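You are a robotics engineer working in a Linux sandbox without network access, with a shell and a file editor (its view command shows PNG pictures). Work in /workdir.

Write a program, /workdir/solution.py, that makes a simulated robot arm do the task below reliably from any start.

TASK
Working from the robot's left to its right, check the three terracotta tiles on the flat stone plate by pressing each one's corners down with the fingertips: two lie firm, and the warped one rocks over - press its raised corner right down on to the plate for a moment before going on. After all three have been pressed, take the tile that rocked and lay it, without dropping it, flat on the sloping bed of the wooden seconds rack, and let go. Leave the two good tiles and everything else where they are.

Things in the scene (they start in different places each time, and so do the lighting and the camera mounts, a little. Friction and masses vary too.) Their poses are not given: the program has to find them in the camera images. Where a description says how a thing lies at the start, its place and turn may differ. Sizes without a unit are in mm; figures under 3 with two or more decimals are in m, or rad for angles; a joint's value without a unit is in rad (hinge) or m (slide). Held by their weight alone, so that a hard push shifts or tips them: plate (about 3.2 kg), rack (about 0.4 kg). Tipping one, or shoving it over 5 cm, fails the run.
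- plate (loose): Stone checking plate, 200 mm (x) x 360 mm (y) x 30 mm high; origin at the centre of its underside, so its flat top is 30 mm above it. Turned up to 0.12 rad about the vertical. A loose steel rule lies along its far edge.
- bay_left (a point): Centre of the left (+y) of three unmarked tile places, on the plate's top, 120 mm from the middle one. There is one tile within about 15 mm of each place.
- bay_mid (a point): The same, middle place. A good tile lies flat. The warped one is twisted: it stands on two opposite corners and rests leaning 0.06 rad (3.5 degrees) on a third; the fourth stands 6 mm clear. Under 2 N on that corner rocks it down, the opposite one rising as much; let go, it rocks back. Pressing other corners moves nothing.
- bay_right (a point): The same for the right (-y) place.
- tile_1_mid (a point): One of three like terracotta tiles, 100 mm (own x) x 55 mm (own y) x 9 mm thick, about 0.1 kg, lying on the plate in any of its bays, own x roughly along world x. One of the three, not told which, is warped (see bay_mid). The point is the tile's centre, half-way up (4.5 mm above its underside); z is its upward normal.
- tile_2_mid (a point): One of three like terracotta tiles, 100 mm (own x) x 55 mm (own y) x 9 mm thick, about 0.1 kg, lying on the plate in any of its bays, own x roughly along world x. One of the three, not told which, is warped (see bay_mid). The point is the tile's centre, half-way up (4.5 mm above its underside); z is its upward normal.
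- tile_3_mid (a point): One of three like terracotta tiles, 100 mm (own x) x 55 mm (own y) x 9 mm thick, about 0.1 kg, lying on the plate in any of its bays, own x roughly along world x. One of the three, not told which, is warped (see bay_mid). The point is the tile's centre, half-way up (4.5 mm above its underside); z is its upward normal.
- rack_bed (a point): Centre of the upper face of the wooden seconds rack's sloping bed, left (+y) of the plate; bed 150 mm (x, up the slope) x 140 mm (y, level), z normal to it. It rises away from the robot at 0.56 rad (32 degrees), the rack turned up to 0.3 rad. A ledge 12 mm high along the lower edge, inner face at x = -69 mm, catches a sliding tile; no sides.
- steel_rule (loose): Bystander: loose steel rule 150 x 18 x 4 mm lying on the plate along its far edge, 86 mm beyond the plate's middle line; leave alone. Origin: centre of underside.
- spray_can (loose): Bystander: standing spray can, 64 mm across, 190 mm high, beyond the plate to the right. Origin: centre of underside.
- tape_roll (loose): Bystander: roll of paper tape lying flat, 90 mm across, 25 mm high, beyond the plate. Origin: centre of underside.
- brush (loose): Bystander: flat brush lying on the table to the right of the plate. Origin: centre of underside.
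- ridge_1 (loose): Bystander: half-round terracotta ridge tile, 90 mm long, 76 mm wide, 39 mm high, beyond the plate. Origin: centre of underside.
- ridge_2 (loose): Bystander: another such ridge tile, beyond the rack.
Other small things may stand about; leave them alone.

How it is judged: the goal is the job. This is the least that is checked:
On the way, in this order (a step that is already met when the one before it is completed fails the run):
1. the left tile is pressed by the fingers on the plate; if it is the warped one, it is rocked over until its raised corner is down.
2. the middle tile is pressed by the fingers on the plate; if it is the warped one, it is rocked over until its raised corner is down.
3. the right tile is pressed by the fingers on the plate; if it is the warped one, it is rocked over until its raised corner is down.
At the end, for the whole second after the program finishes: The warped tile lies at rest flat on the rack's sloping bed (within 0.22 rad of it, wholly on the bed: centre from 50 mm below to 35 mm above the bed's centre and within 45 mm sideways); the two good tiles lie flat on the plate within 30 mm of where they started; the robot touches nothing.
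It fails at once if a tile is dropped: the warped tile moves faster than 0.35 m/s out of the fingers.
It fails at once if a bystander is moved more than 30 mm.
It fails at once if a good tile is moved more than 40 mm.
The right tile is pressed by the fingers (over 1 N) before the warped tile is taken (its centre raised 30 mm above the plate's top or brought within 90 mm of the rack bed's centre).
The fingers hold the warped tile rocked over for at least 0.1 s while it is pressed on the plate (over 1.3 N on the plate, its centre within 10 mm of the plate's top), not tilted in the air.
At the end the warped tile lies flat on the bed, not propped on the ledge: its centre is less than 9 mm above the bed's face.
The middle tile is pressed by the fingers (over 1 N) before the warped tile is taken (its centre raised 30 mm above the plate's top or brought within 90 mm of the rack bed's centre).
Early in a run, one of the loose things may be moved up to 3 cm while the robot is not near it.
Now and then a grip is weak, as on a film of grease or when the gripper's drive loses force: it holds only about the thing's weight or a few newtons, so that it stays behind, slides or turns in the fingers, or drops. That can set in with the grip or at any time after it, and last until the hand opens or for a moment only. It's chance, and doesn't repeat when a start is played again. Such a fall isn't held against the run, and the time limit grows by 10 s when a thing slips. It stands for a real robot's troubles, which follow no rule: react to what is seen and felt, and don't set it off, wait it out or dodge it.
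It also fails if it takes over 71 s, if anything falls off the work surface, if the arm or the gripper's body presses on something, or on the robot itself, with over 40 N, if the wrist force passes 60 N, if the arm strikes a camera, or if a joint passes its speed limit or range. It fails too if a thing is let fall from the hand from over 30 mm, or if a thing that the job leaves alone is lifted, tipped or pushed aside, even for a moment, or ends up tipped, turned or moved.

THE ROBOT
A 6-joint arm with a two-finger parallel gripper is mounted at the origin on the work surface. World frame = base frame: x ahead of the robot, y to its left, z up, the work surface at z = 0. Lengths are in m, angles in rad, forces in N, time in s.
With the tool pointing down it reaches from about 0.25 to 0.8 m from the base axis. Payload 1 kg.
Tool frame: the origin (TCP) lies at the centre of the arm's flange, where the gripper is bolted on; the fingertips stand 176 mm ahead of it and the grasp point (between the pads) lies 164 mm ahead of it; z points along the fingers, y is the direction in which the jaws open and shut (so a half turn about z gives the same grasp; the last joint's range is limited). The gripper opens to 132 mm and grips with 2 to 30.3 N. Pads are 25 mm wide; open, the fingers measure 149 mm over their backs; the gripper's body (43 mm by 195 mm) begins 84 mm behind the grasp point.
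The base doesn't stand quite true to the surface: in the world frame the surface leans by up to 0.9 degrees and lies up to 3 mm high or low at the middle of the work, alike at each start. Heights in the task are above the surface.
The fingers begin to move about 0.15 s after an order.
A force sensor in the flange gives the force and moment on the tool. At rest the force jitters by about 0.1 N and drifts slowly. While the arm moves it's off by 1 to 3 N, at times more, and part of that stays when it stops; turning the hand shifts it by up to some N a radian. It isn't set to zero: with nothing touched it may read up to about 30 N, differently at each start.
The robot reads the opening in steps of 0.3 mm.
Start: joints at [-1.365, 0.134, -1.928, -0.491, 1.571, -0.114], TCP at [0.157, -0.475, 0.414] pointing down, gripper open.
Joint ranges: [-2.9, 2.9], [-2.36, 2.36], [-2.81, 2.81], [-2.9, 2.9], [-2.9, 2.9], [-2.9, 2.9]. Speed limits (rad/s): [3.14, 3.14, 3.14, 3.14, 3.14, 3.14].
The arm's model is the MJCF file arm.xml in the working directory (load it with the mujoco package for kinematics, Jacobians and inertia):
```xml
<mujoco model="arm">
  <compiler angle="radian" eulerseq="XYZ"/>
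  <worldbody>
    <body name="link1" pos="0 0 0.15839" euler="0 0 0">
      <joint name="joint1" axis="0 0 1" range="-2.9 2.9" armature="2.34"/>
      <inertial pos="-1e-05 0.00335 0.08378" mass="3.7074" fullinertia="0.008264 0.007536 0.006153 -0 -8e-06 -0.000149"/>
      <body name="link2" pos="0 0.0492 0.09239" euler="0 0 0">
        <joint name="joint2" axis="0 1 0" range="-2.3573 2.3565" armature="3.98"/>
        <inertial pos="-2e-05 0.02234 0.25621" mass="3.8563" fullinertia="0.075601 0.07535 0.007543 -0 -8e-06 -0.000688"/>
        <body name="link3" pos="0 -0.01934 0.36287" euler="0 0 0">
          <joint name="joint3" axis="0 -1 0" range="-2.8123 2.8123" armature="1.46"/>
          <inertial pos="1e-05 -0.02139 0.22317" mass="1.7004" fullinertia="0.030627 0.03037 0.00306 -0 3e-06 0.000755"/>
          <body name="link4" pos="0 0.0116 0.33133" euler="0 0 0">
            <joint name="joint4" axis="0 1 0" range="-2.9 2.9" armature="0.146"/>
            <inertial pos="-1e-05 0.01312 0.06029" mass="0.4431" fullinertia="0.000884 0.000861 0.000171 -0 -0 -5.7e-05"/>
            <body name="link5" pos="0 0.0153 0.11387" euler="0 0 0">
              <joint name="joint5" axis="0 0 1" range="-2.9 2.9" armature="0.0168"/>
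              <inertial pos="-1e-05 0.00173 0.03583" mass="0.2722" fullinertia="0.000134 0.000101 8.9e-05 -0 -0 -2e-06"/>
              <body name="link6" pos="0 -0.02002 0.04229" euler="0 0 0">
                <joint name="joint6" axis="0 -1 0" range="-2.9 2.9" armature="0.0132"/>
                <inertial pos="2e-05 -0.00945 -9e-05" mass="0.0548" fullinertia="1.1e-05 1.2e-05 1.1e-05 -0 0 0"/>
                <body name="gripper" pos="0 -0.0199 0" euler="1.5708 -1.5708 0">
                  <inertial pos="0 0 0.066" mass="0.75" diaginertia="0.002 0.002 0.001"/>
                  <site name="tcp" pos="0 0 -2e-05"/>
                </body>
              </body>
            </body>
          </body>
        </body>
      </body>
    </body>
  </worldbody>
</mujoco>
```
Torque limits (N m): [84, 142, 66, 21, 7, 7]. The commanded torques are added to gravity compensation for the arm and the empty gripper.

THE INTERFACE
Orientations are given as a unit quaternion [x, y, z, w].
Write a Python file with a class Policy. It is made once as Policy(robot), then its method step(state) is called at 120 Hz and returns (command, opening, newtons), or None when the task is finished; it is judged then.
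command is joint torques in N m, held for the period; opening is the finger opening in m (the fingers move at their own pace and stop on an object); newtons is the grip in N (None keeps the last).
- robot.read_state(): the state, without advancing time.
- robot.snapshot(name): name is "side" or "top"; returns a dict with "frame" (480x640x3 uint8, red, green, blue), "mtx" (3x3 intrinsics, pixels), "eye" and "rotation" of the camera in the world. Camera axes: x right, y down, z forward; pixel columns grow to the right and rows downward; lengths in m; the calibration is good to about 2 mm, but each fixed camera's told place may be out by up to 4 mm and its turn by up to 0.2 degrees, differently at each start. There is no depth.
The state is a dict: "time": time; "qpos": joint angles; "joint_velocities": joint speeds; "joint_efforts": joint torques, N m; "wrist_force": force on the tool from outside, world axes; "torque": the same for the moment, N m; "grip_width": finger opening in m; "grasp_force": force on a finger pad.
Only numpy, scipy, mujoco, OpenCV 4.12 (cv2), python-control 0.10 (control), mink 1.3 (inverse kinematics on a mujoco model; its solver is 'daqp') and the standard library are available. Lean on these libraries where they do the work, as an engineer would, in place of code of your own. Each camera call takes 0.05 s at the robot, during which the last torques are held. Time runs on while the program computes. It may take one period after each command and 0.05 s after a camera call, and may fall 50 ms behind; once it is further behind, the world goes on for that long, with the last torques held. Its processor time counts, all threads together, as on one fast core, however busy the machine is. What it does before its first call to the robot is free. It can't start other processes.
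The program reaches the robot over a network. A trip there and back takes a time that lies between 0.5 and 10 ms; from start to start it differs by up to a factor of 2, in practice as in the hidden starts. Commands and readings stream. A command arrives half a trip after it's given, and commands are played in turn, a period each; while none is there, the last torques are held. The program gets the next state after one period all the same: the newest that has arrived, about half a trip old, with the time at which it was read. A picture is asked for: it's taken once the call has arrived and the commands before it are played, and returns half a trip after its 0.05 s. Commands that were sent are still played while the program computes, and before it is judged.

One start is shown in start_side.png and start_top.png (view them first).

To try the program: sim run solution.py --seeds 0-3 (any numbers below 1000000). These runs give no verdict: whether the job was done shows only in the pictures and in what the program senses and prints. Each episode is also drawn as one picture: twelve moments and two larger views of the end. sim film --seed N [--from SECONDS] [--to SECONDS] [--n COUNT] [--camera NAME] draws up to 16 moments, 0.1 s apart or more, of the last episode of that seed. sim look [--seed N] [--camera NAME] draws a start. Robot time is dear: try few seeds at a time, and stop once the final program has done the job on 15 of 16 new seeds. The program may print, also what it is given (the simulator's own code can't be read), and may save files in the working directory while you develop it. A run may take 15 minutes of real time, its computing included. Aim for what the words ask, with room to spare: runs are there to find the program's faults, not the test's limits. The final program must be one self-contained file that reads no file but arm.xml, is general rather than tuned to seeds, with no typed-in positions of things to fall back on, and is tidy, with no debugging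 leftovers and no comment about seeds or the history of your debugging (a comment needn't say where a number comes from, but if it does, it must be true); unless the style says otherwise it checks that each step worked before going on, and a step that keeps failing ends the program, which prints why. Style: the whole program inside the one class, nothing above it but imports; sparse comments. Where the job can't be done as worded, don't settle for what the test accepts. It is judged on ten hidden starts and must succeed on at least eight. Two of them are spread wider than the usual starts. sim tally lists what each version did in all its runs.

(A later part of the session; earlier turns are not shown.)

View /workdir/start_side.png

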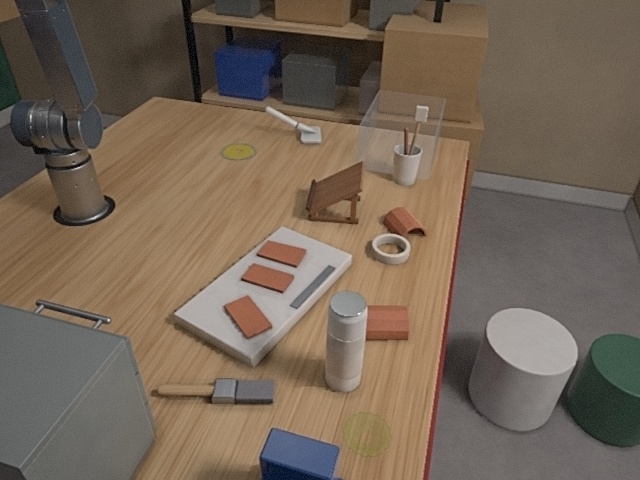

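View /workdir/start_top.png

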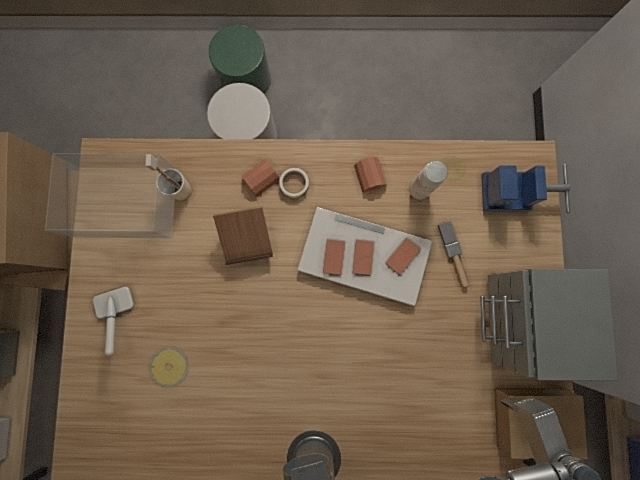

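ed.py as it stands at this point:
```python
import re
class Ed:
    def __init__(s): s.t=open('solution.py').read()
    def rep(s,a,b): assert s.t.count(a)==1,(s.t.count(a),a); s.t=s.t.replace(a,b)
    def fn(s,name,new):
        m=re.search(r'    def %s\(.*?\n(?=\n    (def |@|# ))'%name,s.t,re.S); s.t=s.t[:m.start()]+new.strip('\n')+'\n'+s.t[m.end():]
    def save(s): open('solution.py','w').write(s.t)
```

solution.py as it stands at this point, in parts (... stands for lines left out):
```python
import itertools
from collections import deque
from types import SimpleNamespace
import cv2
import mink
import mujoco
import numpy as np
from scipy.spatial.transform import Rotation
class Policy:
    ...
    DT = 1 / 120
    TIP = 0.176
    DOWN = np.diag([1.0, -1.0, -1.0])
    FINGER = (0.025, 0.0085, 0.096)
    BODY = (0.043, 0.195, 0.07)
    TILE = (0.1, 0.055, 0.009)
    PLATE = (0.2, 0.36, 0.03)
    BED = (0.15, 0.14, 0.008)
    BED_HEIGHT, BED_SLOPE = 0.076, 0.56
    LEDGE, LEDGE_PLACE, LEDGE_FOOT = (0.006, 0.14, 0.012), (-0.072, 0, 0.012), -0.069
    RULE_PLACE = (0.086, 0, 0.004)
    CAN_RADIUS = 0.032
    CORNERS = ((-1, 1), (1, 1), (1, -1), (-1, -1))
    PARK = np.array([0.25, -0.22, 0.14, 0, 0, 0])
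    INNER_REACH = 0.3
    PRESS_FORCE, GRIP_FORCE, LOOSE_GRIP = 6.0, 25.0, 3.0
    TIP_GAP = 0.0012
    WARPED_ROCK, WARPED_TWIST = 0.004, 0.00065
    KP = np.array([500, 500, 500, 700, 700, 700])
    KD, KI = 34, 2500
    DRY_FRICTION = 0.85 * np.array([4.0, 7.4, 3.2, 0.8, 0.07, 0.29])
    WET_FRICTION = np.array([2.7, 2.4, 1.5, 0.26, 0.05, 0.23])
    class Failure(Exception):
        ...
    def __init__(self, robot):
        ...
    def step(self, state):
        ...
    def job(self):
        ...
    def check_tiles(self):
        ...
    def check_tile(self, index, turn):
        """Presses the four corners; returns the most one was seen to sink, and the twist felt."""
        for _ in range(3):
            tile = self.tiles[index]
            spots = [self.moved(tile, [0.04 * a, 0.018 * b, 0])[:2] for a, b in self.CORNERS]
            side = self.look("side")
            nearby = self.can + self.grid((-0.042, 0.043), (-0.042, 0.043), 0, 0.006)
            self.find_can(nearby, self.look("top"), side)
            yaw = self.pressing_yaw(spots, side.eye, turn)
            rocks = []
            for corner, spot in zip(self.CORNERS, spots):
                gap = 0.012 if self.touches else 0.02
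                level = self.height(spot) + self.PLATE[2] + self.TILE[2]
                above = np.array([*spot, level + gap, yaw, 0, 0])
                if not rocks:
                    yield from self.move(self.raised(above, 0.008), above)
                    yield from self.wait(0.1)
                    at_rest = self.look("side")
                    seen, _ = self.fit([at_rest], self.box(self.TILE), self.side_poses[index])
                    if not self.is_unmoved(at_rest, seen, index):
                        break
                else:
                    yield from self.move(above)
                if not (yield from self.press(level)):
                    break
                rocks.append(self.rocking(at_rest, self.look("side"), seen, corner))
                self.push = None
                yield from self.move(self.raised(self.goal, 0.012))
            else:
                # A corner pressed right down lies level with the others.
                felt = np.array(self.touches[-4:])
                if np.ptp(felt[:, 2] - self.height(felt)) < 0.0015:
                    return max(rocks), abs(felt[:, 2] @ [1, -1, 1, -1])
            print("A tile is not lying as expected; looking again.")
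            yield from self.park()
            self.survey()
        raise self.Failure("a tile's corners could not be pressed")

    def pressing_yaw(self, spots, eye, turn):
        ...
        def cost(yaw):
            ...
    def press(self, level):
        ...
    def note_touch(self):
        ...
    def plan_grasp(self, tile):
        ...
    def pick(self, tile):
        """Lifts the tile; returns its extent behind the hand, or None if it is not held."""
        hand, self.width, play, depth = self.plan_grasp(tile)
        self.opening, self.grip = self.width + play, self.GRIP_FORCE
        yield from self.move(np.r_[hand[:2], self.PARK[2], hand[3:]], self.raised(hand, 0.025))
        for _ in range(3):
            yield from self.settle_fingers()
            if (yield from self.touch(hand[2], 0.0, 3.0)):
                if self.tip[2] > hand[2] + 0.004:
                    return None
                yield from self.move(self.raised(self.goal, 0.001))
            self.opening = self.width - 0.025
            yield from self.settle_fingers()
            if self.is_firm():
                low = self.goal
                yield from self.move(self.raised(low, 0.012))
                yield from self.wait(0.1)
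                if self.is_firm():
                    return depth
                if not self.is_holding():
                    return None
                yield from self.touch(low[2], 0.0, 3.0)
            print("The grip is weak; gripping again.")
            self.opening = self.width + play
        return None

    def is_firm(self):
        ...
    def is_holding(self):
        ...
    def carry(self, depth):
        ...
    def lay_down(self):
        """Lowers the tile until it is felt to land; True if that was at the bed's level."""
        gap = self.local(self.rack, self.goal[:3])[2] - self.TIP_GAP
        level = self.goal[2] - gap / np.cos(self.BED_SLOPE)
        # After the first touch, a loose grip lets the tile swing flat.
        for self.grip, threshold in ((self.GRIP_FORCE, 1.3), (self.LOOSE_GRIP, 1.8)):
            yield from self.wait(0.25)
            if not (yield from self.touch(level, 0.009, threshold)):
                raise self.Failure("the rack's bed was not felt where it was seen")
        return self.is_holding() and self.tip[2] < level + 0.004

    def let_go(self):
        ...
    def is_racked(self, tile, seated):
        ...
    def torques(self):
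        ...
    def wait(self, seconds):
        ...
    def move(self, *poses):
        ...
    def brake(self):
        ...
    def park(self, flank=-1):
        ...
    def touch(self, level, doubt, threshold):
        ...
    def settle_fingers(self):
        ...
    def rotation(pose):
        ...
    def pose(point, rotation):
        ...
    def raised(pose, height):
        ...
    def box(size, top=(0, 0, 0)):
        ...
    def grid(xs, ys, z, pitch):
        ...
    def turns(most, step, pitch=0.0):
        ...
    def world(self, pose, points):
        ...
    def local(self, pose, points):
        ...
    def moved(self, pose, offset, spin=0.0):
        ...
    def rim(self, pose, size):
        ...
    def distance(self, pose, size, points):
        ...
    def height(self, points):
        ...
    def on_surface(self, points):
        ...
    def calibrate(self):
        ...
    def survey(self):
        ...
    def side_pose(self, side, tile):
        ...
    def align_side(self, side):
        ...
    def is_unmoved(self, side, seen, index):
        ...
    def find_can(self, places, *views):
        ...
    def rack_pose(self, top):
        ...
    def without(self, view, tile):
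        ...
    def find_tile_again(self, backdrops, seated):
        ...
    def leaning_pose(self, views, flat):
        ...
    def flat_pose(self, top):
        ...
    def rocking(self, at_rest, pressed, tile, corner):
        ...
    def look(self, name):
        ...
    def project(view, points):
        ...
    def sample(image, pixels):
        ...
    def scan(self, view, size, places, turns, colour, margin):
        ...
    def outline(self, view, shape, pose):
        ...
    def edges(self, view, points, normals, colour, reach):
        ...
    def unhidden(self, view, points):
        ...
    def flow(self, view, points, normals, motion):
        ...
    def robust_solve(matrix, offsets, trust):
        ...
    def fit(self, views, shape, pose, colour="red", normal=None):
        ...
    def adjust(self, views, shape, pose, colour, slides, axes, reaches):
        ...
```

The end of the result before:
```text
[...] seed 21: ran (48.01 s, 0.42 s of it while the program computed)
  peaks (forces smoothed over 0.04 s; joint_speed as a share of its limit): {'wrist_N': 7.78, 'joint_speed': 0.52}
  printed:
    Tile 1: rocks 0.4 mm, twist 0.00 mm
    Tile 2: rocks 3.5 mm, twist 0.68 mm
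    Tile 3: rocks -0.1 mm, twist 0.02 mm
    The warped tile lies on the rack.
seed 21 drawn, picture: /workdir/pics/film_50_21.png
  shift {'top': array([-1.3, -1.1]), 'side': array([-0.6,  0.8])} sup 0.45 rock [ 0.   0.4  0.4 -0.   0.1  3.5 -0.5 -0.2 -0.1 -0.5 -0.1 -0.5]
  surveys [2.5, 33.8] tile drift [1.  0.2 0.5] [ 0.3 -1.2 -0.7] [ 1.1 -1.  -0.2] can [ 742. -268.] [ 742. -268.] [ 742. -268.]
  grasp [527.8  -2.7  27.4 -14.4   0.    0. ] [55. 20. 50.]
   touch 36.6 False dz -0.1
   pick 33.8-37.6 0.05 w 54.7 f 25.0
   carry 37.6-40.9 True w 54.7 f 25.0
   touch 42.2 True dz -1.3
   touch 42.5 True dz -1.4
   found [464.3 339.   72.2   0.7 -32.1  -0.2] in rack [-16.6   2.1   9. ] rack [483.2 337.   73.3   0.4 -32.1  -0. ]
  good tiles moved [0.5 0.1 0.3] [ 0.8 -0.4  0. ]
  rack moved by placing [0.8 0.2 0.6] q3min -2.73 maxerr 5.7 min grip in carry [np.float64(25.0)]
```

```bash
cd /workdir; cat > e6.py <<'E'
from ed import Ed
e=Ed()
e.rep('''            print("A tile is not lying as expected; looking again.")
''','''            print("A tile is not lying as expected; looking again.")
            del self.touches[len(self.touches) - len(rocks):]
''')
e.rep('''            print("The grip is weak; gripping again.")
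''','''            elif not self.is_holding():
                return None
            print("The grip is weak; gripping again.")
''')
e.rep('''        for self.grip, threshold in ((self.GRIP_FORCE, 1.3), (self.LOOSE_GRIP, 1.8)):
''','''        for grip, threshold in ((self.GRIP_FORCE, 1.3), (self.LOOSE_GRIP, 1.8)):
            self.grip = grip
''')
e.save()
E
python e6.py; awk 'length>120{print FILENAME": "FNR}' solution.py; sed -n 1,400p solution.py
```

```bash
cd /workdir; sed -n '401,$p' solution.py
```

```text
import itertools
from collections import deque
from types import SimpleNamespace

import cv2
import mink
import mujoco
import numpy as np
from scipy.spatial.transform import Rotation


class Policy:
    """Presses each tile's corners, watches which tile rocks, and lays that one on the rack.

    A pose is [x, y, z, yaw, pitch, roll]: for a thing, that of the centre of its top face;
    for the hand, that of the point between the fingertips, with zero angles pointing down.
    """

    DT = 1 / 120
    TIP = 0.176
    DOWN = np.diag([1.0, -1.0, -1.0])
    FINGER = (0.025, 0.0085, 0.096)
    BODY = (0.043, 0.195, 0.07)
    TILE = (0.1, 0.055, 0.009)
    PLATE = (0.2, 0.36, 0.03)
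    BED = (0.15, 0.14, 0.008)
    BED_HEIGHT, BED_SLOPE = 0.076, 0.56
    LEDGE, LEDGE_PLACE, LEDGE_FOOT = (0.006, 0.14, 0.012), (-0.072, 0, 0.012), -0.069
    RULE_PLACE = (0.086, 0, 0.004)
    CAN_RADIUS = 0.032
    CORNERS = ((-1, 1), (1, 1), (1, -1), (-1, -1))
    PARK = np.array([0.25, -0.22, 0.14, 0, 0, 0])
    INNER_REACH = 0.3
    PRESS_FORCE, GRIP_FORCE, LOOSE_GRIP = 6.0, 25.0, 3.0
    TIP_GAP = 0.0012
    WARPED_ROCK, WARPED_TWIST = 0.004, 0.00065

    KP = np.array([500, 500, 500, 700, 700, 700])
    KD, KI = 34, 2500
    DRY_FRICTION = 0.85 * np.array([4.0, 7.4, 3.2, 0.8, 0.07, 0.29])
    WET_FRICTION = np.array([2.7, 2.4, 1.5, 0.26, 0.05, 0.23])

    class Failure(Exception):
        pass

    def __init__(self, robot):
        cv2.setNumThreads(1)
        self.robot = robot
        self.model = mujoco.MjModel.from_xml_path("arm.xml")
        self.model.jnt_range[:] *= 0.98
        self.data = mujoco.MjData(self.model)
        self.reference = mink.Configuration(self.model)
        self.limits = [mink.ConfigurationLimit(self.model, gain=0.2),
                       mink.VelocityLimit(self.model, {f"joint{i + 1}": 2.4 for i in range(6)})]
        self.task = mink.FrameTask("tcp", "site", position_cost=1.0, orientation_cost=0.3)
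        self.speed, self.integral, self.drag = np.zeros((3, 6))
        self.forces = deque(maxlen=30)
        self.push = None
        self.opening, self.grip = 0.0, self.GRIP_FORCE
        self.shift = {"top": np.zeros(2), "side": np.zeros(2)}
        self.touches = []
        self.surface = np.zeros(3)
        self.goal = None
        self.script = self.job()

    def step(self, state):
        self.state = state
        self.forces.append(state["wrist_force"])
        self.data.qpos[:] = state["qpos"]
        mujoco.mj_forward(self.model, self.data)
        axes = self.data.site_xmat[0].reshape(3, 3)
        self.tip = self.data.site_xpos[0] + self.TIP * axes[:, 2]
        self.hand = self.pose(self.tip, axes @ self.DOWN)
        if self.goal is None:
            self.goal = self.hand
            self.reference.update(state["qpos"])
        try:
            next(self.script)
        except StopIteration:
            return None
        except self.Failure as why:
            print("Stopped:", why)
            return None
        return self.torques(), self.opening, self.grip

    # The job

    def job(self):
        yield from self.calibrate()
        self.survey()
        warped = yield from self.check_tiles()
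        yield from self.park()
        top, side = self.survey()
        self.rack = self.rack_pose(top)
        if self.rack is None:
            raise self.Failure("the rack was not found")
        self.align_side(side)
        tile = self.tiles.pop(warped)
        backdrops = self.without(top, tile), self.without(side, self.side_poses[warped])
        for _ in range(5):
            depth = yield from self.pick(tile)
            seated = False
            if depth and (yield from self.carry(depth)):
                seated = yield from self.lay_down()
            else:
                print("The tile is not held; looking for it.")
            yield from self.let_go()
            tile = yield from self.find_tile_again(backdrops, seated)
            if self.is_racked(tile, seated):
                print("The warped tile lies on the rack.")
                return
        raise self.Failure("the warped tile could not be laid on the rack")

    def check_tiles(self):
        """Returns the index of the tile that was seen to rock and felt to be twisted."""
        signs, to_check = np.zeros((3, 2)), range(3)
        for turn in (0.0, 0.7):
            for index in to_check:
                signs[index] = yield from self.check_tile(index, turn)
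                print("Tile {}: rocks {:.1f} mm, twist {:.2f} mm".format(index + 1, *1000 * signs[index]))
            warps = np.mean(signs / [self.WARPED_ROCK, self.WARPED_TWIST], 1)
            _, second, first = np.argsort(warps)
            if warps[first] > max(0.3, 2 * warps[second]):
                return first
            to_check = sorted((first, second))
        raise self.Failure("no single tile was found to rock")

    def check_tile(self, index, turn):
        """Presses the four corners; returns the most one was seen to sink, and the twist felt."""
        for _ in range(3):
            tile = self.tiles[index]
            spots = [self.moved(tile, [0.04 * a, 0.018 * b, 0])[:2] for a, b in self.CORNERS]
            side = self.look("side")
            nearby = self.can + self.grid((-0.042, 0.043), (-0.042, 0.043), 0, 0.006)
            self.find_can(nearby, self.look("top"), side)
            yaw = self.pressing_yaw(spots, side.eye, turn)
            rocks = []
            for corner, spot in zip(self.CORNERS, spots):
                gap = 0.012 if self.touches else 0.02
                level = self.height(spot) + self.PLATE[2] + self.TILE[2]
                above = np.array([*spot, level + gap, yaw, 0, 0])
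                if not rocks:
                    yield from self.move(self.raised(above, 0.008), above)
                    yield from self.wait(0.1)
                    at_rest = self.look("side")
                    seen, _ = self.fit([at_rest], self.box(self.TILE), self.side_poses[index])
                    if not self.is_unmoved(at_rest, seen, index):
                        break
                else:
                    yield from self.move(above)
                if not (yield from self.press(level)):
                    break
                rocks.append(self.rocking(at_rest, self.look("side"), seen, corner))
                self.push = None
                yield from self.move(self.raised(self.goal, 0.012))
            else:
                # A corner pressed right down lies level with the others.
                felt = np.array(self.touches[-4:])
                if np.ptp(felt[:, 2] - self.height(felt)) < 0.0015:
                    return max(rocks), abs(felt[:, 2] @ [1, -1, 1, -1])
            print("A tile is not lying as expected; looking again.")
            del self.touches[len(self.touches) - len(rocks):]
            yield from self.park()
            self.survey()
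        raise self.Failure("a tile's corners could not be pressed")

    def pressing_yaw(self, spots, eye, turn):
        """Turns the hand broadside to the camera, as far as the can allows."""
        sight = eye[:2] - np.mean(spots, 0)
        wish = np.arctan2(sight[1], sight[0]) + turn

        def cost(yaw):
            stops = np.array([self.goal] + [[*spot, 0, yaw, 0, 0] for spot in spots])
            way = np.linspace(stops[:-1], stops[1:], 4)[1:].reshape(-1, 6)
            gap = min(self.distance(pose, self.BODY, self.can) for pose in way)
            return abs(yaw - wish) + 100 * max(0, self.CAN_RADIUS + 0.03 - gap)

        return min(np.arange(-1.6, 1.0, 0.1), key=cost)

    def press(self, level):
        """Leaves the fingertips pressing steadily on a tile expected at this level."""
        doubt = 0.003 if self.touches else 0.01
        if (yield from self.touch(level, doubt, 2.0)):
            self.push, held = 0.0, 0
            for _ in range(180):
                force = self.forces[-1][2] - self.tare[2]
                self.push = np.clip(self.push + 12 * (self.PRESS_FORCE - force) * self.DT, -5, 25)
                held = held + 1 if force > 0.7 * self.PRESS_FORCE else 0
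                if held * self.DT >= 0.3 and abs(self.tip[2] - level) < doubt + 0.002:
                    self.note_touch()
                    return True
                yield
        self.push = None
        return False

    def note_touch(self):
        """Fits the work surface's plane to the heights at which tiles were felt."""
        self.touches.append(self.tip - [0, 0, self.PLATE[2] + self.TILE[2]])
        mean = np.mean(self.touches, 0)
        spread = self.touches - mean
        moments = spread.T @ spread
        slope = np.linalg.solve(moments[:2, :2] + 4e-4 * np.eye(2), moments[:2, 2])
        self.surface = np.array([*slope, mean[2] - slope @ mean[:2]])

    def plan_grasp(self, tile):
        """Returns the hand's pose, the width gripped, the jaws' play and the tile's extent behind."""
        things = [(other, self.TILE) for other in self.tiles] + [
            (self.plate, self.PLATE), (self.moved(self.plate, self.RULE_PLACE), (0.018, self.PLATE[1])),
            (self.rack, self.BED), (self.moved(self.rack, self.LEDGE_PLACE), self.LEDGE)]
        rims = np.vstack([self.rim(*thing) for thing in things])
        heights = self.local(tile, rims)[:, 2] + self.TILE[2]
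        by_fingers, by_body = (np.vstack([rims[heights > h], self.can]) for h in (0.003, self.FINGER[2] - 0.004))
        options = []
        for quarter, slide in itertools.product(range(4), (0, -0.008, 0.008, -0.016, 0.016)):
            length, width = self.TILE[:2] if quarter % 2 == 0 else self.TILE[1::-1]
            hand = self.moved(tile, [0, 0, self.TIP_GAP - self.TILE[2]], quarter * np.pi / 2)
            hand = self.moved(hand, [slide, 0, 0])
            twist = abs(hand[3] - np.arctan2(hand[1], hand[0]))
            jaws = (self.FINGER[0], width + 0.012 + 2 * self.FINGER[1])
            room = min(self.distance(hand, jaws, by_fingers), self.distance(hand, self.BODY, by_body) - 0.005,
                       self.distance(hand, self.BODY, self.can + [0, 0, 0.15]) - self.CAN_RADIUS - 0.01)
            awkward = 0.1 * abs(slide) + 0.003 * (quarter % 2) + 0.0005 * twist + 0.03 * abs(hand[5])
            play = 0.012 + np.clip(room - 0.003, -0.004, 0.008)
            if room > -0.005 and twist < 2.4:
                options.append((min(room, 0.005) - awkward, hand, width, play, length / 2 + slide))
        if not options:
            raise self.Failure("there is no room for the hand round the warped tile")
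        return max(options, key=lambda option: option[0])[1:]

    def pick(self, tile):
        """Lifts the tile; returns its extent behind the hand, or None if it is not held."""
        hand, self.width, play, depth = self.plan_grasp(tile)
        self.opening, self.grip = self.width + play, self.GRIP_FORCE
        yield from self.move(np.r_[hand[:2], self.PARK[2], hand[3:]], self.raised(hand, 0.025))
        for _ in range(3):
            yield from self.settle_fingers()
            if (yield from self.touch(hand[2], 0.0, 3.0)):
                if self.tip[2] > hand[2] + 0.004:
                    return None
                yield from self.move(self.raised(self.goal, 0.001))
            self.opening = self.width - 0.025
            yield from self.settle_fingers()
            if self.is_firm():
                low = self.goal
                yield from self.move(self.raised(low, 0.012))
                yield from self.wait(0.1)
                if self.is_firm():
                    return depth
                if not self.is_holding():
                    return None
                yield from self.touch(low[2], 0.0, 3.0)
            elif not self.is_holding():
                return None
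            print("The grip is weak; gripping again.")
            self.opening = self.width + play
        return None

    def is_firm(self):
        return self.is_holding() and self.state["grasp_force"] > 0.5 * self.GRIP_FORCE

    def is_holding(self):
        return abs(self.state["grip_width"] - self.width) < 0.005

    def carry(self, depth):
        """Brings the tile above the bed, round the good tiles and in past the rack's low end."""
        above = self.raised(self.moved(self.rack, [self.LEDGE_FOOT + depth + 0.006, 0, 0]), 0.015)
        entry = self.moved(above, [-0.015, 0, 0.032])
        gate = np.r_[entry[:4], 0, 0]
        way = [self.goal]
        footprint = np.r_[self.rack[:4], 0, 0]
        if self.goal[2] < self.plate[2] and self.distance(footprint, self.BED, self.rim(self.goal, self.TILE)) < 0.02:
            outward = self.goal[:2] - self.rack[:2]
            way = [self.goal + np.r_[0.04 * outward / np.linalg.norm(outward), 0, 0, 0, 0]]
        way.append(self.raised(way[0], max(0, entry[2] - self.goal[2])))
        line = np.linspace(self.goal[:3], entry[:3], 40)
        if any(self.distance(other, self.TILE, line) < 0.025 for other in self.tiles):
            for across, yaw in ((self.local(self.plate, self.goal[:3])[1], self.goal[3]), (0.15, entry[3])):
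                x, y, _ = self.local(gate, self.world(self.plate, [-0.16, across, 0]))
                way.append(np.r_[self.world(gate, [x, min(y, -0.14), 0]), yaw, 0, 0])
        x, y, _ = self.local(gate, way[-1][:3])
        if x > 0 and abs(y) > self.BED[1] / 2:
            way.append(self.moved(gate, [0, np.sign(y) * 0.14, 0]))
        for _ in self.move(*way, entry, above):
            if not self.is_holding():
                yield from self.brake()
                return False
            yield
        return True

    def lay_down(self):
        """Lowers the tile until it is felt to land; True if that was at the bed's level."""
        gap = self.local(self.rack, self.goal[:3])[2] - self.TIP_GAP
        level = self.goal[2] - gap / np.cos(self.BED_SLOPE)
        # After the first touch, a loose grip lets the tile swing flat.
        for grip, threshold in ((self.GRIP_FORCE, 1.3), (self.LOOSE_GRIP, 1.8)):
            self.grip = grip
            yield from self.wait(0.25)
            if not (yield from self.touch(level, 0.009, threshold)):
                raise self.Failure("the rack's bed was not felt where it was seen")
        return self.is_holding() and self.tip[2] < level + 0.004

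    def let_go(self):
        self.opening = max(self.opening, self.width + 0.012)
        yield from self.settle_fingers()
        yield from self.move(self.moved(self.goal, [0, 0, 0.03]))

    def is_racked(self, tile, seated):
        x, y, z = self.local(self.rack, tile[:3])
        overhang = self.LEDGE_FOOT - self.local(self.rack, self.rim(tile, self.TILE))[:, 0].min()
        off_ledge = overhang < (0.01 if seated else 0.005)
        return off_ledge and abs(z - self.TILE[2]) < 0.004 and x < 0.03 and abs(y) < 0.035

    # Motion

    def torques(self):
        turn = self.rotation(self.goal) @ self.DOWN
        self.task.set_target(mink.SE3.from_rotation_and_translation(
            mink.SO3.from_matrix(turn), self.goal[:3] - self.TIP * turn[:, 2]))
        error = self.reference.q - self.state["qpos"]
        lag = self.speed - self.state["joint_velocities"]
        speed = mink.solve_ik(self.reference, [self.task], self.DT, "daqp", 1e-8, limits=self.limits)
        self.reference.integrate_inplace(speed, self.DT)
        acceleration = np.clip((speed - self.speed) / self.DT, -12, 12)
        self.speed = speed
        # Dry friction keeps its last direction while a joint stands still.
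        self.drag = np.clip(self.drag + speed * self.DT / 3e-4, -1, 1)
        torque = np.zeros(6)
        mujoco.mj_mulM(self.model, self.data, torque,
                       acceleration + self.KP * error + self.KD * lag + self.KI * self.integral)
        if self.push is None:
            self.integral = np.clip(self.integral + error * self.DT, -0.01, 0.01)
        else:
            mujoco.mj_applyFT(self.model, self.data, np.array([0, 0, -self.push]), np.zeros(3),
                              self.tip, self.model.body("gripper").id, torque)
        return torque + self.DRY_FRICTION * self.drag + self.WET_FRICTION * speed

    def wait(self, seconds):
        for _ in range(round(seconds / self.DT)):
            yield

    def move(self, *poses):
        """Passes the poses in overlapping minimum-jerk legs, keeping away from the base."""
        start, calm = self.goal, np.median(self.forces, 0)
        legs = np.diff([start, *poses], axis=0)
        lengths, angles = np.linalg.norm((legs * [1, 1, 1, 1, 1.7, 1.7]).reshape(-1, 2, 3), axis=2).T
        spans = np.max([2.3 * np.sqrt(lengths), 0.9 * np.sqrt(angles), 3.1 * lengths + 0.95 * angles], 0) + self.DT
        overlaps = 0.45 * np.minimum(spans[:-1], spans[1:])
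        begins = np.r_[0, np.cumsum(spans[:-1] - overlaps)]
        for time in np.arange(self.DT, begins[-1] + spans[-1] + self.DT, self.DT):
            if np.linalg.norm(self.forces[-1] - calm) > 22:
                raise self.Failure("the hand ran into something")
            u = np.clip((time - begins) / spans, 0, 1)
            goal = start + (u ** 3 * (10 - 15 * u + 6 * u * u)) @ legs
            reach, least = np.hypot(*goal[:2]), self.INNER_REACH + 0.17 * max(0, -goal[4])
            goal[:2] *= np.logaddexp(300 * reach, 300 * least) / (300 * reach)
            self.stride, self.goal = goal - self.goal, goal
            yield

    def brake(self):
        for share in np.linspace(1, 0, 24):
            self.goal = self.goal + share * self.stride
            yield

    def park(self, flank=-1):
        place = self.PARK.copy()
        place[1] = flank * abs(place[1])
        yield from self.move(self.raised(self.goal, 0.04), place)
        yield from self.wait(0.1)

    def touch(self, level, doubt, threshold):
        """Lowers the hand, slowly near the level, until the force jumps or it is `doubt` below."""
        speed = 0.0
        while self.goal[2] > level - doubt:
            forces = np.array(self.forces)
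            self.tare = np.median(forces[:-6], 0)
            jump = (forces[-2:] - self.tare) @ self.rotation(self.goal)[:, 2]
            if jump.min() > (threshold if self.goal[2] < level + doubt + 0.002 else threshold + 2):
                return True
            wish = np.clip(8 * (self.goal[2] - level - doubt / 2), 0.01, 0.035)
            speed = min(wish if self.touches else 0.015, speed + 0.3 * self.DT)
            self.goal = self.raised(self.goal, -speed * self.DT)
            yield
        return False

    def settle_fingers(self):
        widths = deque(maxlen=32)
        for _ in range(240):
            widths.append(self.state["grip_width"])
            arrived = abs(widths[-1] - self.opening) < 0.001
            if arrived or (len(widths) == widths.maxlen and np.ptp(widths) < 0.0005):
                return
            yield

    # Geometry

    @staticmethod
    def rotation(pose):
        return Rotation.from_euler("ZYX", pose[3:]).as_matrix()

    @staticmethod
```

```text
    def pose(point, rotation):
        return np.r_[point, Rotation.from_matrix(rotation).as_euler("ZYX")]

    @staticmethod
    def raised(pose, height):
        return pose + np.array([0, 0, height, 0, 0, 0])

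    @staticmethod
    def box(size, top=(0, 0, 0)):
        return np.array(list(itertools.product((-0.5, 0.5), (-0.5, 0.5), (-1, 0)))) * size + top

    @staticmethod
    def grid(xs, ys, z, pitch):
        return np.stack(np.meshgrid(np.arange(*xs, pitch), np.arange(*ys, pitch), [z]), -1).reshape(-1, 3)

    @staticmethod
    def turns(most, step, pitch=0.0):
        return [[yaw, pitch, 0] for yaw in np.arange(-most, most, step)]

    def world(self, pose, points):
        return np.asarray(points) @ self.rotation(pose).T + pose[:3]

    def local(self, pose, points):
        return (np.asarray(points) - pose[:3]) @ self.rotation(pose)

    def moved(self, pose, offset, spin=0.0):
        turn = Rotation.from_euler("z", spin).as_matrix()
        return self.pose(self.world(pose, offset), self.rotation(pose) @ turn)

    def rim(self, pose, size):
        corners = np.c_[np.array(self.CORNERS) * size[:2] / 2, np.zeros(4)]
        return self.world(pose, np.linspace(corners, np.roll(corners, 1, 0), 40).reshape(-1, 3))

    def distance(self, pose, size, points):
        """Least signed distance from a rectangle to the points, in the rectangle's plane."""
        beyond = np.abs(self.local(pose, np.atleast_2d(points))[:, :2]) - np.array(size[:2]) / 2
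        return np.min(np.linalg.norm(np.maximum(beyond, 0), axis=1) + np.minimum(beyond.max(1), 0))

    def height(self, points):
        return points[..., :2] @ self.surface[:2] + self.surface[2]

    def on_surface(self, points):
        return points + np.outer(self.height(points), [0, 0, 1])

    # Finding things

    def calibrate(self):
        """Shows the back of the hand squarely to the top camera to correct that camera's aim."""
        eye = self.look("top").eye
        for offset in ([0, 0, 0], [-0.07, -0.07, 0]):
            point = self.PARK[:3] + offset
            x, y, z = (eye - point) / np.linalg.norm(eye - point)
            yield from self.move(np.array([*point, 0, np.arctan2(x, z), -np.arcsin(y)]))
            yield from self.wait(0.25)
            top = self.look("top")
            top.hidden = []
            back = self.moved(self.hand, [0, 0, self.FINGER[2] + self.BODY[2]])
            seen, support = self.fit([top], self.box((*self.BODY[:2], 0)), back, "grey")
            if support > 0.3 and np.linalg.norm(seen[:3] - back[:3]) < 0.012:
                self.shift["top"] = self.project(top, seen[:3]) - self.project(top, back[:3])
                return
        raise self.Failure("the top camera does not show the hand where it is")

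    def survey(self):
        """Finds the plate, the tiles from left to right, and the can; returns both views."""
        top, side = self.look("top"), self.look("side")
        places = self.on_surface(self.grid((0.25, 0.8), (-0.4, 0.25), self.PLATE[2], 0.015))
        poses, scores = self.scan(top, self.PLATE, places, self.turns(1.1, 0.08), "grey", 0.014)
        self.plate, support = self.fit([top], self.box(self.PLATE), poses[scores.argmax()], "grey")
        if support < 0.3:
            raise self.Failure("the plate was not found")
        shape = self.box(self.TILE)
        places = self.world(self.plate, self.grid((-0.08, 0.08), (-0.18, 0.18), 0, 0.006))
        places[:, 2] = self.height(places) + self.PLATE[2] + self.TILE[2]
        poses, scores = self.scan(top, self.TILE, places, self.turns(1.57, 0.15), "red", 0.008)
        self.tiles = []
        for _ in range(3):
            tile, support = self.fit([top], shape, poses[scores.argmax()])
            if support < 0.4:
                raise self.Failure("three tiles were not found on the plate")
            scores[np.linalg.norm(places - tile[:3], axis=1) < 0.05] = -np.inf
            self.tiles.append(tile)
        self.tiles.sort(key=lambda tile: -self.local(self.plate, tile[:3])[1])
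        self.side_poses, self.side_supports = zip(*(self.side_pose(side, tile) for tile in self.tiles))
        self.find_can(self.on_surface(self.grid((0.4, 0.95), (-0.55, 0.05), 0, 0.006)), top, side)
        return top, side

    def side_pose(self, side, tile):
        """Where a tile appears to the side camera, whose aim differs a little from the top one's."""
        starts = (self.raised(tile, height) for height in (-0.007, 0, 0.007))
        return max((self.fit([side], self.box(self.TILE), start) for start in starts), key=lambda fit: fit[1])

    def align_side(self, side):
        seen, known = (self.project(side, np.array(poses)[:, :3]) for poses in (self.side_poses, self.tiles))
        self.shift["side"] = np.median(seen - known, 0)

    def is_unmoved(self, side, seen, index):
        _, support = self.fit([side], self.box(self.TILE), seen)
        drift = np.linalg.norm(seen[:3] - self.side_poses[index][:3])
        return drift < 0.004 and support > 0.5 * self.side_supports[index]

    def find_can(self, places, *views):
        beyond = np.abs(self.local(self.plate, places)[:, :2]) - np.array(self.PLATE[:2]) / 2
        places = places[beyond.max(1) > 0.015]
        axis = places[:, None] + np.outer(np.linspace(0.01, 0.19, 6), [0, 0, 1])
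        scores = []
        for view in views:
            across = np.cross(places - view.eye, [0, 0, 1])[:, None]
            across *= self.CAN_RADIUS / np.linalg.norm(across, axis=2, keepdims=True)
            grey = np.array([self.sample(view.grey, self.project(view, axis + k * across))
                             for k in (-1.25, -0.75, 0, 0.75, 1.25)])
            scores.append((grey[1:4].min(0) - grey[::4].mean(0)).mean(1))
        self.can = places[np.argmax(np.min(scores, 0) + np.mean(scores, 0))]

    def rack_pose(self, top):
        places = self.on_surface(self.grid((0.25, 0.82), (0.0, 0.6), self.BED_HEIGHT, 0.01))
        poses, scores = self.scan(top, self.BED, places, self.turns(0.8, 0.1, -self.BED_SLOPE), "red", 0.012)
        shape = np.vstack([self.box(self.BED), self.box(self.LEDGE, self.LEDGE_PLACE)])
        rack, support = self.fit([top], shape, poses[scores.argmax()], normal=[0, 0, 1])
        if support < 0.15:
            return None
        # The dark ledge's foot is the sharpest line, but its shadow can lie farther up the slope.
        foot = self.world(rack, np.linspace([self.LEDGE_FOOT, -0.06, 0], [self.LEDGE_FOOT, 0.06, 0], 30))
        du, dv = self.project(top, foot[-1]) - self.project(top, foot[0])
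        normals = np.tile([dv, -du] / np.hypot(du, dv), (len(foot), 1))
        ahead = np.array([np.cos(rack[3]), np.sin(rack[3]), 0])
        motions = (ahead, np.cross([0, 0, 1], foot - rack[:3]))
        matrix = np.column_stack([self.flow(top, foot, normals, motion) for motion in motions])
        (slide, spin), _ = self.robust_solve(matrix, *self.edges(top, foot, normals, "bright", 2))
        return rack + np.r_[np.clip(slide, -0.004, 0.0) * ahead, np.clip(spin, -0.04, 0.04), 0, 0]

    def without(self, view, tile):
        """The view's clay colour as it would be with this tile gone from the plate."""
        bare = np.median(self.sample(view.clay, self.project(view, self.rim(self.plate, (0.17, 0.33)))[None]))
        patch = self.project(view, self.world(tile, self.box(np.add(self.TILE, [0.018, 0.018, 0]))))
        return cv2.fillConvexPoly(view.clay.copy(), cv2.convexHull(patch.round().astype(np.int32)), float(bare))

    def find_tile_again(self, backdrops, seated):
        """Steps back and finds the warped tile as the new patch of clay colour."""
        for flank in (-1, 1):
            yield from self.park(flank)
            views = self.look("top"), self.look("side")
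            for view, backdrop in zip(views, backdrops):
                view.new = view.clay - backdrop
            rack = None if seated else self.rack_pose(views[0])
            if rack is not None and 0.005 < np.linalg.norm(rack[:2] - self.rack[:2]) < 0.05:
                self.rack = rack
            tile = self.flat_pose(views[0])
            if tile is not None:
                return tile if seated else self.leaning_pose(views, tile)
        raise self.Failure("the warped tile was lost from sight")

    def leaning_pose(self, views, flat):
        """A fallen tile may lean on something: returns that pose if it fits clearly better."""
        shape, fits = self.box(self.TILE), []
        sight = (views[0].eye - flat[:3]) / (views[0].eye[2] - flat[2])
        for pitch, roll in itertools.product((0, -0.3, 0.3, -0.6, 0.6), (0, -0.5, 0.5)):
            lean = Rotation.from_euler("YX", [pitch, roll]).as_matrix()
            rise = -(shape @ lean[2]).min() - self.TILE[2]
            start = self.pose(flat[:3] + rise * sight, self.rotation(flat) @ lean)
            fits.append(self.adjust(views, shape, start, "new", np.eye(3), np.eye(3), (5, 4, 3, 2)))
        # Of two like outlines, the pose that rests on a whole edge is the likelier.
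        up = self.rotation(flat)[:, 2]
        best, support = max(fits, key=lambda fit: fit[1] - 0.7 * np.abs(up @ self.rotation(fit[0])[:, :2]).min())
        _, flat_support = self.fit(views, shape, flat, "new")
        tilted = self.rotation(best)[:, 2] @ up < np.cos(0.1)
        return best if tilted and best[2] > flat[2] + 0.005 and support > 1.2 * flat_support else flat

    def flat_pose(self, top):
        _, strength, _, pixel = cv2.minMaxLoc(cv2.blur(cv2.erode(top.new, np.ones((7, 7))), (7, 7)))
        ray = np.linalg.solve(top.matrix, [*pixel, 1])
        table = np.r_[self.plate[:2], self.height(self.plate), 0, -self.surface[0], self.surface[1]]
        # It rests on the first surface that lies under its centre.
        for surface, size in ((self.rack, self.BED), (self.plate, self.PLATE), (table, (2, 2))):
            normal = self.rotation(surface)[:, 2]
            hit = top.eye + ray * ((surface[:3] - top.eye) @ normal + self.TILE[2]) / (ray @ normal)
            places = self.world(np.r_[hit, surface[3:]], self.grid((-0.05, 0.05), (-0.05, 0.05), 0, 0.004))
            turns = [self.moved(surface, [0, 0, 0], spin)[3:] for spin in np.arange(-1.57, 1.57, 0.12)]
            poses, scores = self.scan(top, self.TILE, places, turns, "new", 0.007)
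            tile, _ = self.fit([top], self.box(self.TILE), poses[scores.argmax()], "new")
            if self.distance(surface, size, tile[:3]) < 0:
                return tile if strength > 0.04 and scores.max() > 0.2 * strength else None
        return None

    def rocking(self, at_rest, pressed, tile, corner):
        """How far the corner went down, judged by the whole outline turning about the diagonal."""
        points, normals = self.outline(at_rest, self.box(self.TILE), tile)
        before, trust_before = self.edges(at_rest, points, normals, "clay", 3)
        after, trust_after = self.edges(pressed, points, normals, "clay", 4)
        trust = trust_before * trust_after * self.unhidden(at_rest, points) * self.unhidden(pressed, points)
        lever = self.local(tile, points)[:, :2] @ (np.array(corner) / self.TILE[:2])
        flow = self.flow(at_rest, points, normals, np.outer(lever, [0, 0, -1]))
        (drop,), weights = self.robust_solve(flow[:, None], after - before, trust)
        # The less of the moving outline is in view, the less the reading counts.
        evidence = weights @ (flow * 0.006) ** 2
        return drop * evidence / (evidence + 8)

    # Image measurements

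    def look(self, name):
        """Takes a picture: its colour ratios, its projection and the parts that the hand hides."""
        shot = self.robot.snapshot(name)
        r, g, b = cv2.split(cv2.log(cv2.GaussianBlur(shot["frame"].astype(np.float32), (0, 0), 0.7) + 20))
        view = SimpleNamespace(red=r - g, grey=g - r, clay=r - g - 0.7 * (g - b), bright=g / 4)
        lens = np.array(shot["mtx"])
        lens[:2, 2] += self.shift[name]
        view.eye = np.array(shot["eye"])
        view.matrix = lens @ Rotation.from_quat(shot["rotation"]).as_matrix().T
        fingers = (self.FINGER[0], 2 * self.FINGER[1] + self.state["grip_width"], self.FINGER[2])
        parts = self.box(fingers, (0, 0, fingers[2])), self.box(self.BODY, (0, 0, fingers[2] + self.BODY[2]))
        view.hidden = [cv2.convexHull(self.project(view, self.world(self.hand, part)).astype(np.float32))
                       for part in parts]
        return view

    @staticmethod
    def project(view, points):
        rays = (points - view.eye) @ view.matrix.T
        return rays[..., :2] / rays[..., 2:]

    @staticmethod
    def sample(image, pixels):
        return cv2.remap(image, pixels.astype(np.float32), None, cv2.INTER_LINEAR, borderMode=cv2.BORDER_REPLICATE)

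    def scan(self, view, size, places, turns, colour, margin):
        """For each place, a rectangle's best pose and the contrast along the weaker half of its sides."""
        border = np.array([p for s in (-1, 1) for t in (-0.7, 0, 0.7) for p in ((s, t, 0), (t, s, 0))])
        probes = np.vstack([border * size / 2 + k * margin * np.trunc(border) for k in (-1, 1)])
        centres = ((places - view.eye) @ view.matrix.T).astype(np.float32)
        scores = []
        for turn in Rotation.from_euler("ZYX", turns).as_matrix():
            rays = centres[:, None] + (probes @ turn.T @ view.matrix.T).astype(np.float32)
            inside, outside = np.hsplit(self.sample(getattr(view, colour), rays[..., :2] / rays[..., 2:]), 2)
            scores.append(np.sort(inside - outside, axis=1)[:, :6].mean(1))
        return np.c_[places, np.array(turns)[np.argmax(scores, 0)]], np.max(scores, 0)

    def outline(self, view, shape, pose):
        """Points on a convex shape's silhouette, and its outward normals in the image."""
        corners = self.world(pose, shape)
        pixels = self.project(view, corners)
        hull = cv2.convexHull(pixels.astype(np.float32), returnPoints=False)[:, 0]
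        points, normals = [], []
        for i, j in zip(hull, np.roll(hull, -1)):
            du, dv = pixels[j] - pixels[i]
            length = np.hypot(du, dv)
            if length > 8:
                for share in np.linspace(2.5, length - 2.5, int(length / 1.5)) / length:
                    points.append(corners[i] + share * (corners[j] - corners[i]))
                    normals.append([dv / length, -du / length])
        return np.array(points), np.array(normals)

    def edges(self, view, points, normals, colour, reach):
        """Pixel offsets along the normals to where the colour falls off, and the trust in each."""
        steps = np.arange(-reach - 1, reach + 1.01, 0.125)
        pixels = self.project(view, points)[:, None] + steps[:, None] * normals[:, None]
        profiles = self.sample(getattr(view, colour), pixels)
        fall = profiles[:, :-16] - profiles[:, 16:]
        return steps[8:-8][fall.argmax(1)], np.clip(fall.max(1) / 0.06, 0, 1) ** 2

    def unhidden(self, view, points):
        return np.array([all(cv2.pointPolygonTest(part, pixel, True) < -5 for part in view.hidden)
                         for pixel in self.project(view, points).tolist()])

    def flow(self, view, points, normals, motion):
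        change = self.project(view, points + 1e-4 * motion) - self.project(view, points)
        return np.sum(change * normals, 1) / 1e-4

    @staticmethod
    def robust_solve(matrix, offsets, trust):
        weights = trust
        for _ in range(6):
            root = np.sqrt(weights)
            solution = np.linalg.lstsq(matrix * root[:, None], offsets * root, rcond=None)[0]
            weights = trust / (1 + ((offsets - matrix @ solution) / 0.5) ** 2)
        return solution, weights

    def fit(self, views, shape, pose, colour="red", normal=None):
        """Fits a shape that may only slide and spin in a plane, by default that of its top."""
        normal = self.rotation(pose)[:, 2] if normal is None else np.array(normal)
        return self.adjust(views, shape, pose, colour, np.linalg.svd([normal])[2][1:], normal[None], (4, 3, 2))

    def adjust(self, views, shape, pose, colour, slides, axes, reaches):
        """Moves a shape on to its edges; returns the pose and the share of the outline that fits."""
        for reach in reaches:
            rows = []
            for view in views:
                points, normals = self.outline(view, shape, pose)
                motions = (*slides, *(np.cross(axis, points - pose[:3]) for axis in axes))
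                rows.append([self.unhidden(view, points), *self.edges(view, points, normals, colour, reach),
                             *(self.flow(view, points, normals, motion) for motion in motions)])
            clear, offsets, trust, *flows = np.hstack(rows)
            # The last column lets blur widen or narrow the outline.
            matrix = np.column_stack([*flows, np.ones(len(clear))])
            change, weights = self.robust_solve(matrix, offsets, trust * clear)
            slide = np.clip(change[:len(slides)], -0.015, 0.015) @ slides
            spin = Rotation.from_rotvec(np.clip(change[len(slides):-1], -0.2, 0.2) @ axes)
            pose = self.pose(pose[:3] + slide, spin.as_matrix() @ self.rotation(pose))
        return pose, weights.sum() / max(clear.sum(), 1)
```

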